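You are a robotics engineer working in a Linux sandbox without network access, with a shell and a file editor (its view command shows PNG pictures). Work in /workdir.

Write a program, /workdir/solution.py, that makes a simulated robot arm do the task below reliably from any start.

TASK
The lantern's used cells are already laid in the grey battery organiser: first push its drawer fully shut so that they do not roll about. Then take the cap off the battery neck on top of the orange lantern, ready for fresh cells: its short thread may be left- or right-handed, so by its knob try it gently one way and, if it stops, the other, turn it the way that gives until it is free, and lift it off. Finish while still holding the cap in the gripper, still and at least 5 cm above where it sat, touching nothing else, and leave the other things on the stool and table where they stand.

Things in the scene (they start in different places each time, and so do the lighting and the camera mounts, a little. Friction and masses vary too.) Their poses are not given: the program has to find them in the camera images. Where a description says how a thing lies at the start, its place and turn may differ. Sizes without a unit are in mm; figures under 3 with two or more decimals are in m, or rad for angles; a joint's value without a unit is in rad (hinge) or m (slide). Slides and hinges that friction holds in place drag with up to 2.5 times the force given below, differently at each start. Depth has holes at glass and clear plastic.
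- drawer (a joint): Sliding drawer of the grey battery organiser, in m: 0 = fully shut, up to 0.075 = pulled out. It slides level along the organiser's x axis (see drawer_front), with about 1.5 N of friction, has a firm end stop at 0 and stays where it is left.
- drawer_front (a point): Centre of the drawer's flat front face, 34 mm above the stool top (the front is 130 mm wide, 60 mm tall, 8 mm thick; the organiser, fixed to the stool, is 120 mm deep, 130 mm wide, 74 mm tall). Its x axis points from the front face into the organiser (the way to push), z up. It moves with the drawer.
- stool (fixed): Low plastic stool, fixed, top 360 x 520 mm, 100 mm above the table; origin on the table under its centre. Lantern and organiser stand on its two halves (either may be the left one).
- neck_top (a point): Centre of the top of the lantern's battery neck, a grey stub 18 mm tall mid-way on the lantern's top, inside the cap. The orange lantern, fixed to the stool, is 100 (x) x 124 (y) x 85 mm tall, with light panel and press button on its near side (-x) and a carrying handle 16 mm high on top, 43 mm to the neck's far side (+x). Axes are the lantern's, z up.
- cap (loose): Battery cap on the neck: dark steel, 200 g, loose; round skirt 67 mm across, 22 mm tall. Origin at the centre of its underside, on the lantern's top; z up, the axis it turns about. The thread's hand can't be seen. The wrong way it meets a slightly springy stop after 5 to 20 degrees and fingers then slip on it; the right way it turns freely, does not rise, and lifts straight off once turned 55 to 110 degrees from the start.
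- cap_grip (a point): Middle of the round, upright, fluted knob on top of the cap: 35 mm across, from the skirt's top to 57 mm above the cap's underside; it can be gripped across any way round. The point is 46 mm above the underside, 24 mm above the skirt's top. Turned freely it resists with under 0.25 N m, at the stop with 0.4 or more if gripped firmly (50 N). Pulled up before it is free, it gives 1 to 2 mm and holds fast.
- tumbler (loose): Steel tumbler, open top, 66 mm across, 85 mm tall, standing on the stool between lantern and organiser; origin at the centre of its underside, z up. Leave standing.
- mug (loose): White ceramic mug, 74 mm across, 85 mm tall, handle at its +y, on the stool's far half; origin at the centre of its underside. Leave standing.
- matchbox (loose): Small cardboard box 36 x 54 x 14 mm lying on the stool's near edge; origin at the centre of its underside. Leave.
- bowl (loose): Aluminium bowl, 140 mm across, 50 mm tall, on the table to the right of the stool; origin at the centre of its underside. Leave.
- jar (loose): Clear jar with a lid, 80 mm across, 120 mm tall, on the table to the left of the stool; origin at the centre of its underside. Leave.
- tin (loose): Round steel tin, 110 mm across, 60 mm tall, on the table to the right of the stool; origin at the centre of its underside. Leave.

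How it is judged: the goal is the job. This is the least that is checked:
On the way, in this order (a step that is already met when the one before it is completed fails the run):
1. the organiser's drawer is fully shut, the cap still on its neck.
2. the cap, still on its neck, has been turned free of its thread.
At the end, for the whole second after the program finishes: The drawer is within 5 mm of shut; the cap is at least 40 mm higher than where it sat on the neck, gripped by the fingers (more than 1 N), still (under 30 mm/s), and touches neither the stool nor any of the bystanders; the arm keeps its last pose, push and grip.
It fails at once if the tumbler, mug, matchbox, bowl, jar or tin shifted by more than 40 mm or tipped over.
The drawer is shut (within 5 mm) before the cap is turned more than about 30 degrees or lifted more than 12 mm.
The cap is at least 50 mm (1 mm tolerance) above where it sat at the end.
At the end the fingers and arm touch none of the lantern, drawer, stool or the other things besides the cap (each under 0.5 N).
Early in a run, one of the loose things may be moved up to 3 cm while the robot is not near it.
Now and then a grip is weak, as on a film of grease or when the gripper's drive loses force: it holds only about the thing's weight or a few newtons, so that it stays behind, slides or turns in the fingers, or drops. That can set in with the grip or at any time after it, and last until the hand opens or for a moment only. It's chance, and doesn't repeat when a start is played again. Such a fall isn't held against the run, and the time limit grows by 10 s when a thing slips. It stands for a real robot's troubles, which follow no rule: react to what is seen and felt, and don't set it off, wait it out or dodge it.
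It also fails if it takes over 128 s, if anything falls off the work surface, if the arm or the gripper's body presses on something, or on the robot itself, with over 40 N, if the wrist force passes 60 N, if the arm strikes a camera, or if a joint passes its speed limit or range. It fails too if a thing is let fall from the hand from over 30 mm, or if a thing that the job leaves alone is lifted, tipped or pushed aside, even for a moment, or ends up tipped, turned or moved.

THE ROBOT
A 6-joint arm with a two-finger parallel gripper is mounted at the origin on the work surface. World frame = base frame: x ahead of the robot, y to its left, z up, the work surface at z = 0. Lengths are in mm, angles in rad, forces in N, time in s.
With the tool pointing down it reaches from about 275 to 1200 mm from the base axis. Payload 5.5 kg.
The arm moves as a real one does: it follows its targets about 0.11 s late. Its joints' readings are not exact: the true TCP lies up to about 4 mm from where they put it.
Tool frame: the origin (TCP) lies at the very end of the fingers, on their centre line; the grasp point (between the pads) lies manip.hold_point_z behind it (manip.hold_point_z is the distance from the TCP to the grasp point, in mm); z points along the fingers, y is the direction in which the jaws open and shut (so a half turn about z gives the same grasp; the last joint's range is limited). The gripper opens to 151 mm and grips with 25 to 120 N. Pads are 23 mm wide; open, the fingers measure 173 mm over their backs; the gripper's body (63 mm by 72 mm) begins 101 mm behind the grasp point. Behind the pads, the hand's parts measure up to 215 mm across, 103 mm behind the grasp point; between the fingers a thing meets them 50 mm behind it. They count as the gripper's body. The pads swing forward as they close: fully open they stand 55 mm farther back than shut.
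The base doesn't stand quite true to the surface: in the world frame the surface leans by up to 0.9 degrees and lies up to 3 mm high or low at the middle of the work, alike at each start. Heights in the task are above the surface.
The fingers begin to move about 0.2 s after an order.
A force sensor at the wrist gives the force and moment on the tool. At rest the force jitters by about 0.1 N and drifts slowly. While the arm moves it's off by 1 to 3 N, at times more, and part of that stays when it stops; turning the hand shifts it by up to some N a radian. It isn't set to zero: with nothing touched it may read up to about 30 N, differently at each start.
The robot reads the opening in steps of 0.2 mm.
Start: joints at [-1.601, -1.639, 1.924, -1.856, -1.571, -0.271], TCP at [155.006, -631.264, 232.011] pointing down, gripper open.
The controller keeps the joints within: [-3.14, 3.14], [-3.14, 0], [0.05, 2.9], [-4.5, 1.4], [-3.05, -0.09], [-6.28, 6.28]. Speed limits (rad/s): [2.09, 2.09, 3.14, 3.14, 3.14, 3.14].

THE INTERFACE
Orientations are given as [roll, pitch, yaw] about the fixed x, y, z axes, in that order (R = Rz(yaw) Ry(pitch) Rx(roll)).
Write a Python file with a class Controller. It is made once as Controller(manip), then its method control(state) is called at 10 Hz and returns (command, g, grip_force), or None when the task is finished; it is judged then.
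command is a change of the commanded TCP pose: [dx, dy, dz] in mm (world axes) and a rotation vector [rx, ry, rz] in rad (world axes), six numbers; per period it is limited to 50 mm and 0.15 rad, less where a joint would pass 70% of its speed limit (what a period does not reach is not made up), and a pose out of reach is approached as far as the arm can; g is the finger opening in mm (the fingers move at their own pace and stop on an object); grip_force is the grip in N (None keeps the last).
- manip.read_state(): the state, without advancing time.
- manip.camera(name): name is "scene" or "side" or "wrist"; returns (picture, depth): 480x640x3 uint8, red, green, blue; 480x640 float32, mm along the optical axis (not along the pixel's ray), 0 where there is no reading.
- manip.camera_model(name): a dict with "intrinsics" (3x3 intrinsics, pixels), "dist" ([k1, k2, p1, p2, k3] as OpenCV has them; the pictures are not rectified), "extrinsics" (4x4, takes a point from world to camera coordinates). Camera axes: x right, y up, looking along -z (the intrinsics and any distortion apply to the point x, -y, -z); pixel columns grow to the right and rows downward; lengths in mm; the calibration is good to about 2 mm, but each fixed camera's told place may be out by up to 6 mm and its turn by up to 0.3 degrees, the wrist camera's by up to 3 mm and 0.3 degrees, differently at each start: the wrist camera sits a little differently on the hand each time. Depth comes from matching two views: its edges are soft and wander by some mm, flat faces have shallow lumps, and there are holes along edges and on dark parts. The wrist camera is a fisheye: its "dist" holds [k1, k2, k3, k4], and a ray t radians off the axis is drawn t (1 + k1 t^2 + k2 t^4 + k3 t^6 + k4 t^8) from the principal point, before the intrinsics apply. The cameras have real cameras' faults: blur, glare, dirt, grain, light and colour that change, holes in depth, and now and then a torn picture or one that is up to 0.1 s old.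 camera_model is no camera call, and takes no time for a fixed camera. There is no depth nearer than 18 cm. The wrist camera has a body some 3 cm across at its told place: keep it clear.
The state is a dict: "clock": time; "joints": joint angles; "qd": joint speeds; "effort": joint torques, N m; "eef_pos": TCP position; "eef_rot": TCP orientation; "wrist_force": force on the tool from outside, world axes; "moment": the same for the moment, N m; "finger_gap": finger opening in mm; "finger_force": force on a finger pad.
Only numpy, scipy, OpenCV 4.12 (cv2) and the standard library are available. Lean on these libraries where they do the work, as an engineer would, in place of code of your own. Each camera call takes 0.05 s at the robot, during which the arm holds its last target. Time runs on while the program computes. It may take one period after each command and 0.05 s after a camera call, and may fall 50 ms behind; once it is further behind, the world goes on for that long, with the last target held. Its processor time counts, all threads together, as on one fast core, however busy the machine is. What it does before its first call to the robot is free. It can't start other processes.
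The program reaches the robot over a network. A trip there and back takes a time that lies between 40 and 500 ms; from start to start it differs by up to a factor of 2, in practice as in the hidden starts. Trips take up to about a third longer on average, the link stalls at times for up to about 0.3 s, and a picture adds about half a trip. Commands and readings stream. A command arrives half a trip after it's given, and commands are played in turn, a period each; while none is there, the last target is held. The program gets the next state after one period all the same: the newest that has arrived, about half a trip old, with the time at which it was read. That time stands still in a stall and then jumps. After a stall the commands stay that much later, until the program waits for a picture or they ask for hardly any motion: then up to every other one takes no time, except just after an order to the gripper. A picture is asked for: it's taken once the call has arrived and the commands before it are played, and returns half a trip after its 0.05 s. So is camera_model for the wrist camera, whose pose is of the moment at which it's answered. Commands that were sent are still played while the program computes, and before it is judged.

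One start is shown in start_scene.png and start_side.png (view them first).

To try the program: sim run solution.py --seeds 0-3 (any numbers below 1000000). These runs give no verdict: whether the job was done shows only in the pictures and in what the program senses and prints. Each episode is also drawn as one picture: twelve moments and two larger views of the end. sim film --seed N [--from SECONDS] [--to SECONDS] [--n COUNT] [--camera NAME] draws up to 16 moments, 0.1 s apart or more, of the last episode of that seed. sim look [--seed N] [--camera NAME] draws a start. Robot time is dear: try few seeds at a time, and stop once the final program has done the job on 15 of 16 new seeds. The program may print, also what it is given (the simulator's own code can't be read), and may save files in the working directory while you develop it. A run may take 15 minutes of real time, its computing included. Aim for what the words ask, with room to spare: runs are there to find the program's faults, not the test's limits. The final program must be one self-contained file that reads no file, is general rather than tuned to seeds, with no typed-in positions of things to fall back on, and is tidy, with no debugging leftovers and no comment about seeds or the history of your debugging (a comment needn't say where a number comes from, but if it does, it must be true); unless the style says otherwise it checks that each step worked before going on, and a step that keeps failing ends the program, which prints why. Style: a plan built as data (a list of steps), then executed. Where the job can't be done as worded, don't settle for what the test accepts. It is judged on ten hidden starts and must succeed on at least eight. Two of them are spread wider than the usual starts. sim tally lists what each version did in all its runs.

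View /workdir/start_scene.png

View /workdir/start_side.png

```bash
cd /workdir; ls -la; sim --help; sim run --help; sim look --help; sim film --help; nproc; python3 -c "import cv2,scipy,numpy;print(cv2.__version__,scipy.__version__,numpy.__version__)"
```

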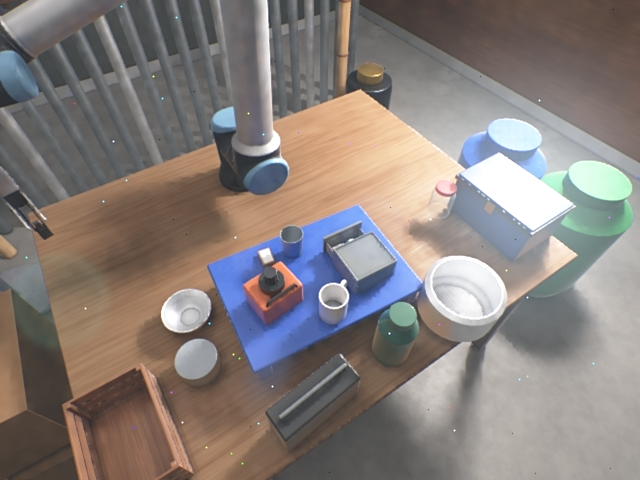

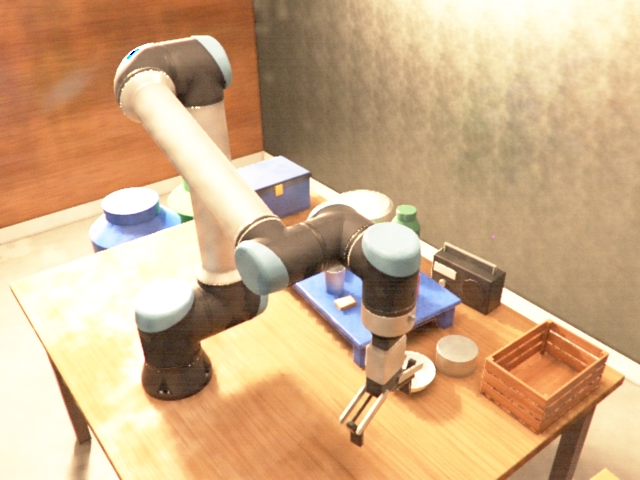

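```text
total 788
drwxr-xr-x  3 agent agent   4096 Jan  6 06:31 .
drwxr-xr-x 23 root  root    4096 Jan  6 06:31 ..
drwxr-xr-x  2 agent agent   4096 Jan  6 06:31 pics
-rw-r--r--  1 agent agent 366539 Jan  1  1970 start_scene.png
-rw-r--r--  1 agent agent 422768 Jan  1  1970 start_side.png
usage: sim [-h] {run,look,film,tally} ...

positional arguments:
  {run,look,film,tally}

options:
  -h, --help            show this help message and exit
usage: sim run [-h] [--seeds SEEDS] [--film] program

positional arguments:
  program

options:
  -h, --help     show this help message and exit
  --seeds SEEDS
  --film
usage: sim look [-h] [--seed SEED] [--camera CAMERA]

options:
  -h, --help       show this help message and exit
  --seed SEED
  --camera CAMERA
usage: sim film [-h] [--seed SEED] [--from START] [--to STOP] [--n N]
                [--camera CAMERA]

options:
  -h, --help       show this help message and exit
  --seed SEED
  --from START
  --to STOP
  --n N
  --camera CAMERA
4
4.12.0 1.16.1 2.3.5
```

```bash
cd /workdir; mkdir -p d; cat > probe.py <<'E'
import numpy as np, pickle, time, os
class Controller:
    def __init__(s,m):
        s.m=m; s.n=0
        print([a for a in dir(m) if not a.startswith('_')], m.hold_point_z)
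    def control(s,st):
        out={'st':st}
        for c in ('scene','side','wrist'):
            out[c]=(s.m.camera(c),s.m.camera_model(c)); print(c,out[c][1], s.m.read_state()['clock'])
        print(st)
        k=len(os.listdir('/workdir/d'))
        pickle.dump(out,open('/workdir/d/p%d.pkl'%k,'wb'))
        return None
E
sim run probe.py --seeds 0; ls d pics; for s in 1 2 3 4 5 6; do sim look --seed $s --camera scene; done
```

```text
seed 0: ran (3.13 s)
  peaks (forces smoothed over 0.04 s; joint_speed as a share of its limit): {'wrist_N': 0.05, 'joint_speed': 0.0}
  printed:
    ['Unreachable', 'camera', 'camera_model', 'hold_point_z', 'read_state'] 18.0
    scene {'intrinsics': array([[390.11,   0.  , 318.37],
           [  0.  , 389.63, 241.48],
           [  0.  ,   0.  ,   1.  ]]), 'dist': array([-5.351e-02,  6.217e-02,  3.000e-05,  8.800e-04, -2.040e-02]), 'extrinsics': array([[ 5.43574971e-01,  8.39359381e-01, -1.44264180e-03,
            -2.84528689e+02],
           [-6.57940370e-01,  4.27152732e-01,  6.20205621e-01,
             2.48793325e+02],
           [ 5.21191635e-01, -3.36179080e-01,  7.84437955e-01,
            -1.52620148e+03],
           [ 0.00000000e+00,  0.00000000e+00,  0.00000000e+00,
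             1.00000000e+00]])} 0.3417
    side {'intrinsics': array([[608.4       ,   0.        , 325.63333333],
           [  0.        , 608.4       , 259.5       ],
           [  0.        ,   0.        ,   1.        ]]), 'dist': array([-0.0055,  0.    ,  0.    ,  0.    ,  0.    ]), 'extrinsics': array([[ 7.95926285e-01, -6.05388797e-01, -2.39864075e-03,
            -4.14112242e+02],
           [ 3.37241816e-01,  4.40086484e-01,  8.32221031e-01,
            -3.02149938e+02],
           [-5.02761679e-01, -6.63195516e-01,  5.54438817e-01,
            -1.66776005e+03],
           [ 0.00000000e+00,  0.00000000e+00,  0.00000000e+00,
             1.00000000e+00]])} 0.8333
    wrist {'intrinsics': array([[172.96666667,   0.        , 319.5       ],
           [  0.        , 172.96666667, 239.5       ],
           [  0.        ,   0.        ,   1.        ]]), 'dist': array([ 0.1158, -0.0274,  0.    ,  0.    ]), 'extrinsics': array([[-9.71231836e-01, -2.38135845e-01,  1.99169491e-04,
            -3.91647512e+00],
           [ 2.22353939e-01, -9.07164450e-01, -3.57227359e-01,
            -5.35642752e+02],
           [ 8.52493187e-02, -3.46906298e-01,  9.34017438e-01,
            -6.93038332e+02],
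           [ 0.00000000e+00,  0.00000000e+00,  0.00000000e+00,
             1.00000000e+00]])} 1.6583
    {'clock': 0.0, 'joints': array([-1.6010234 , -1.6387128 ,  1.92424457, -1.85629112, -1.57079909,
           -0.27106068]), 'qd': array([ 0.00092242, -0.00054073, -0.00192705, -0.00066724, -0.00152245,
           -0.00014855]), 'effort': array([ 1.90784062e-01, -4.12056692e+01, -4.70345350e+01, -4.53231882e+00,
           -1.23153264e-02,  1.26938761e-02]), 'eef_pos': array([ 154.99211009, -631.2383702 ,  231.98805348]), 'eef_rot': array([-3.14158542e+00,  3.63676378e-05, -1.32996272e+00]), 'wrist_force': array([ 2.32165672,  4.32677779, -7.23871232]), 'moment': array([ 0.15059281, -0.00919813,  0.04344609]), 'finger_force': 0.0, 'finger_gap': 150.809}
1 run
d:
p0.pkl

pics:
picture: /workdir/pics/look_1.png
picture: /workdir/pics/look_2.png
picture: /workdir/pics/look_3.png
picture: /workdir/pics/look_4.png
picture: /workdir/pics/look_5.png
picture: /workdir/pics/look_6.png
```

```bash
cd /workdir; python3 -c "
import cv2,numpy as np,pickle
im=[cv2.imread('pics/look_%d.png'%i) for i in range(1,7)]
print(im[0].shape)
cv2.imwrite('m.png',np.vstack([np.hstack(im[:3]),np.hstack(im[3:])]))
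o=pickle.load(open('d/p0.pkl','rb'))
r=[]
for c in ('scene','side','wrist'):
  (p,d),m=o[c]; print(np.linalg.inv(m['extrinsics']))
  r.append(np.vstack([p[...,::-1],cv2.applyColorMap(np.clip(d/2500*255,0,255).astype('uint8'),cv2.COLORMAP_TURBO)]))
cv2.imwrite('m2.png',np.hstack(r))
"
```

View /workdir/m.png

View /workdir/m2.png

```text
(480, 640, 3)
[[ 5.43574971e-01 -6.57940370e-01  5.21191635e-01  1.11379729e+03]
 [ 8.39359381e-01  4.27152732e-01 -3.36179080e-01 -3.80527933e+02]
 [-1.44264180e-03  6.20205621e-01  7.84437955e-01  1.04249688e+03]
 [ 0.00000000e+00  0.00000000e+00  0.00000000e+00  1.00000000e+00]]
[[ 7.95926285e-01  3.37241816e-01 -5.02761679e-01 -4.06985433e+02]
 [-6.05388797e-01  4.40086484e-01 -6.63195516e-01 -1.22377780e+03]
 [-2.39864075e-03  8.32221031e-01  5.54438817e-01  1.17513314e+03]
 [ 0.00000000e+00  0.00000000e+00  0.00000000e+00  1.00000000e+00]]
[[-9.71231836e-01  2.22353939e-01  8.52493187e-02  1.74379516e+02]
 [-2.38135845e-01 -9.07164450e-01 -3.46906298e-01 -7.27268078e+02]
 [ 1.99169491e-04 -3.57227359e-01  9.34017438e-01  4.55964421e+02]
 [ 0.00000000e+00  0.00000000e+00  0.00000000e+00  1.00000000e+00]]
```

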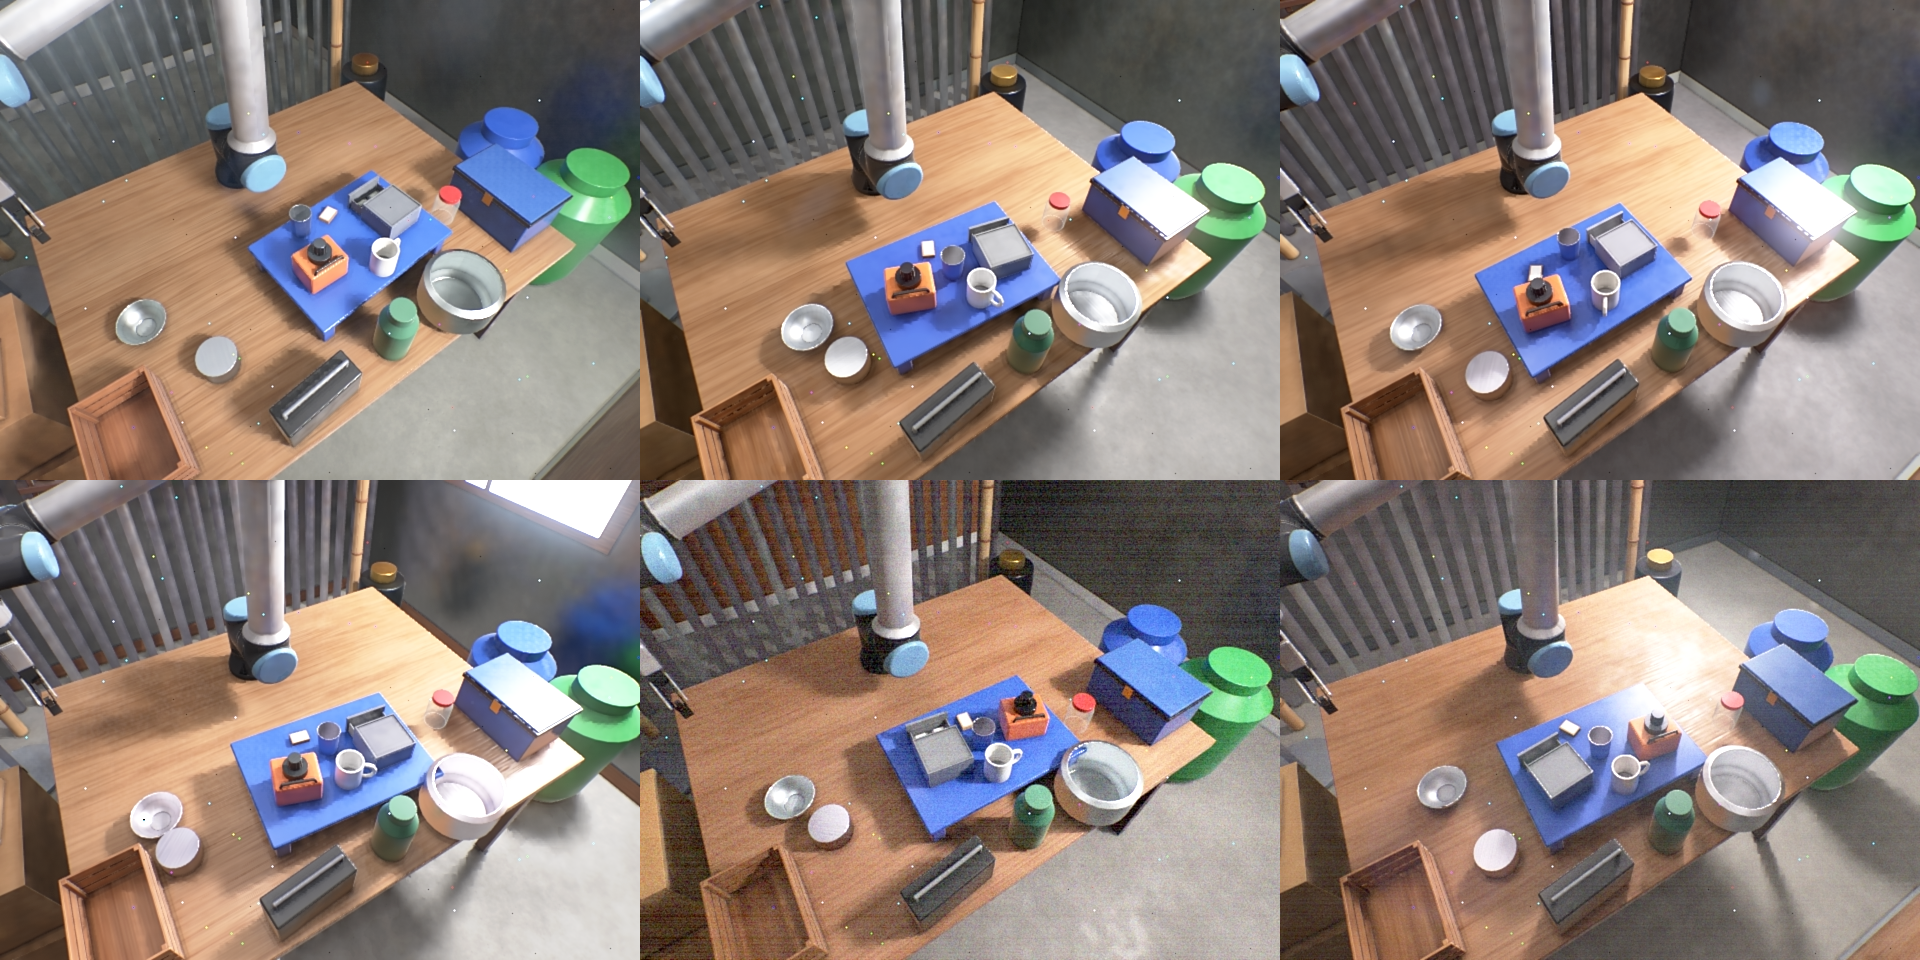

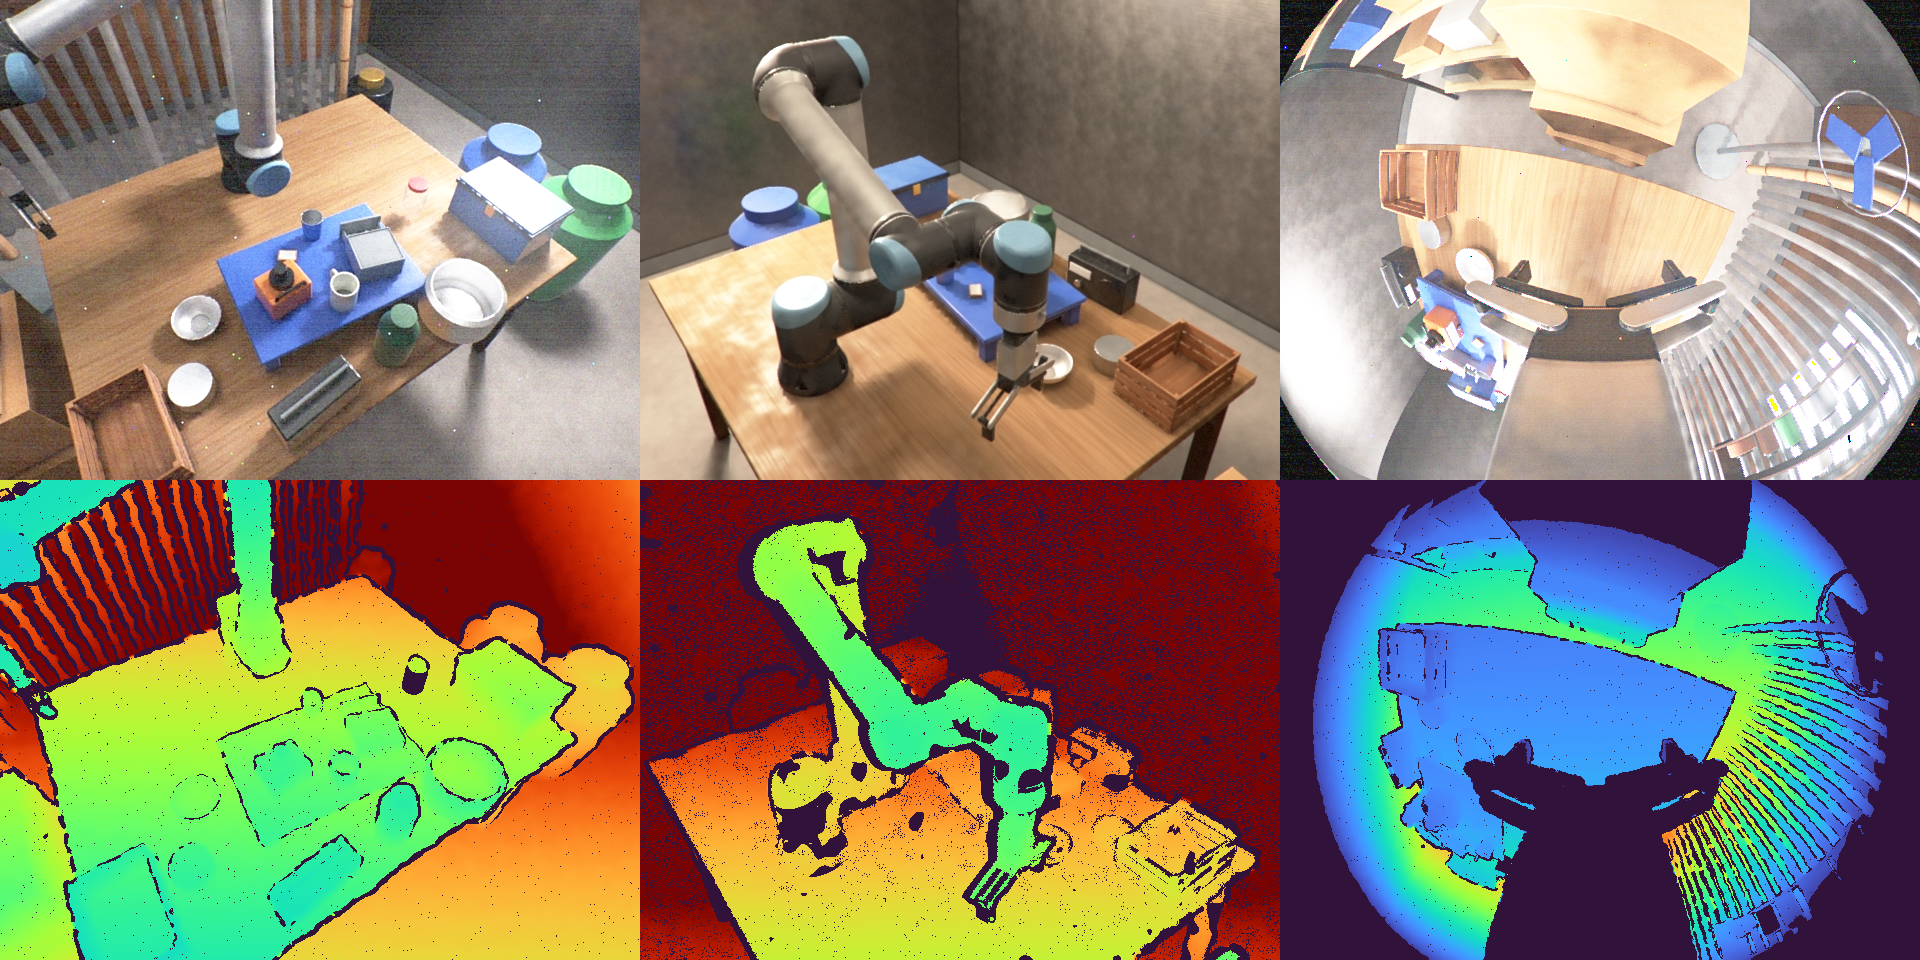

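```bash
cd /workdir; cat > geo.py <<'E'
import numpy as np, cv2
def rays(m, fisheye):
    u,v=np.meshgrid(np.arange(640.),np.arange(480.))
    K=m['intrinsics']
    if fisheye:
        x=(u-K[0,2])/K[0,0]; y=(v-K[1,2])/K[1,1]; r=np.hypot(x,y)
        t=np.linspace(0,1.45,500); k=m['dist']
        th=np.interp(r,t*(1+k[0]*t**2+k[1]*t**4+k[2]*t**6+k[3]*t**8),t)
        s=np.tan(th)/np.maximum(r,1e-9); x=x*s;y=y*s
    else:
        p=cv2.undistortPoints(np.stack([u,v],-1).reshape(-1,1,2),K,m['dist']).reshape(480,640,2); x,y=p[...,0],p[...,1]
    return np.stack([x,-y,-np.ones_like(x)],-1)
def cloud(d,m,fisheye):
    T=np.linalg.inv(m['extrinsics'])
    return (rays(m,fisheye)*d[...,None])@T[:3,:3].T+T[:3,3]
def top(P,ok,col,x0,y0,w,h,res,z0=90,z1=250,rad=2):
    p=P[ok];c=col[ok]; o=np.argsort(p[:,2]);p=p[o];c=c[o]
    i=((x0+h-p[:,0])/res).astype(int); j=((y0+w-p[:,1])/res).astype(int)
    H,W=int(h/res),int(w/res)
    k=(i>=0)&(i<H-rad)&(j>=0)&(j<W-rad)
    a=np.zeros((H,W,3),'uint8');b=a.copy()
    hc=cv2.applyColorMap(np.clip((p[k,2]-z0)/(z1-z0)*255,0,255).astype('uint8')[:,None],cv2.COLORMAP_TURBO)[:,0]
    I=np.stack([i[k]+di for di in range(rad) for dj in range(rad)],1).ravel();J=np.stack([j[k]+dj for di in range(rad) for dj in range(rad)],1).ravel()
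    a[I,J]=np.repeat(c[k][:,::-1],rad*rad,0);b[I,J]=np.repeat(hc,rad*rad,0)
    return a,b
E
python3 -c "
from geo import *;import pickle
o=pickle.load(open('d/p0.pkl','rb'))
(p,d),m=o['scene'];P=cloud(d,m,False)
a,b=top(P,(d>0)&(P[...,2]<300),p,200,-450,900,700,1,rad=3)
cv2.imwrite('m.png',np.hstack([a,b]))
"
```

View /workdir/m.png

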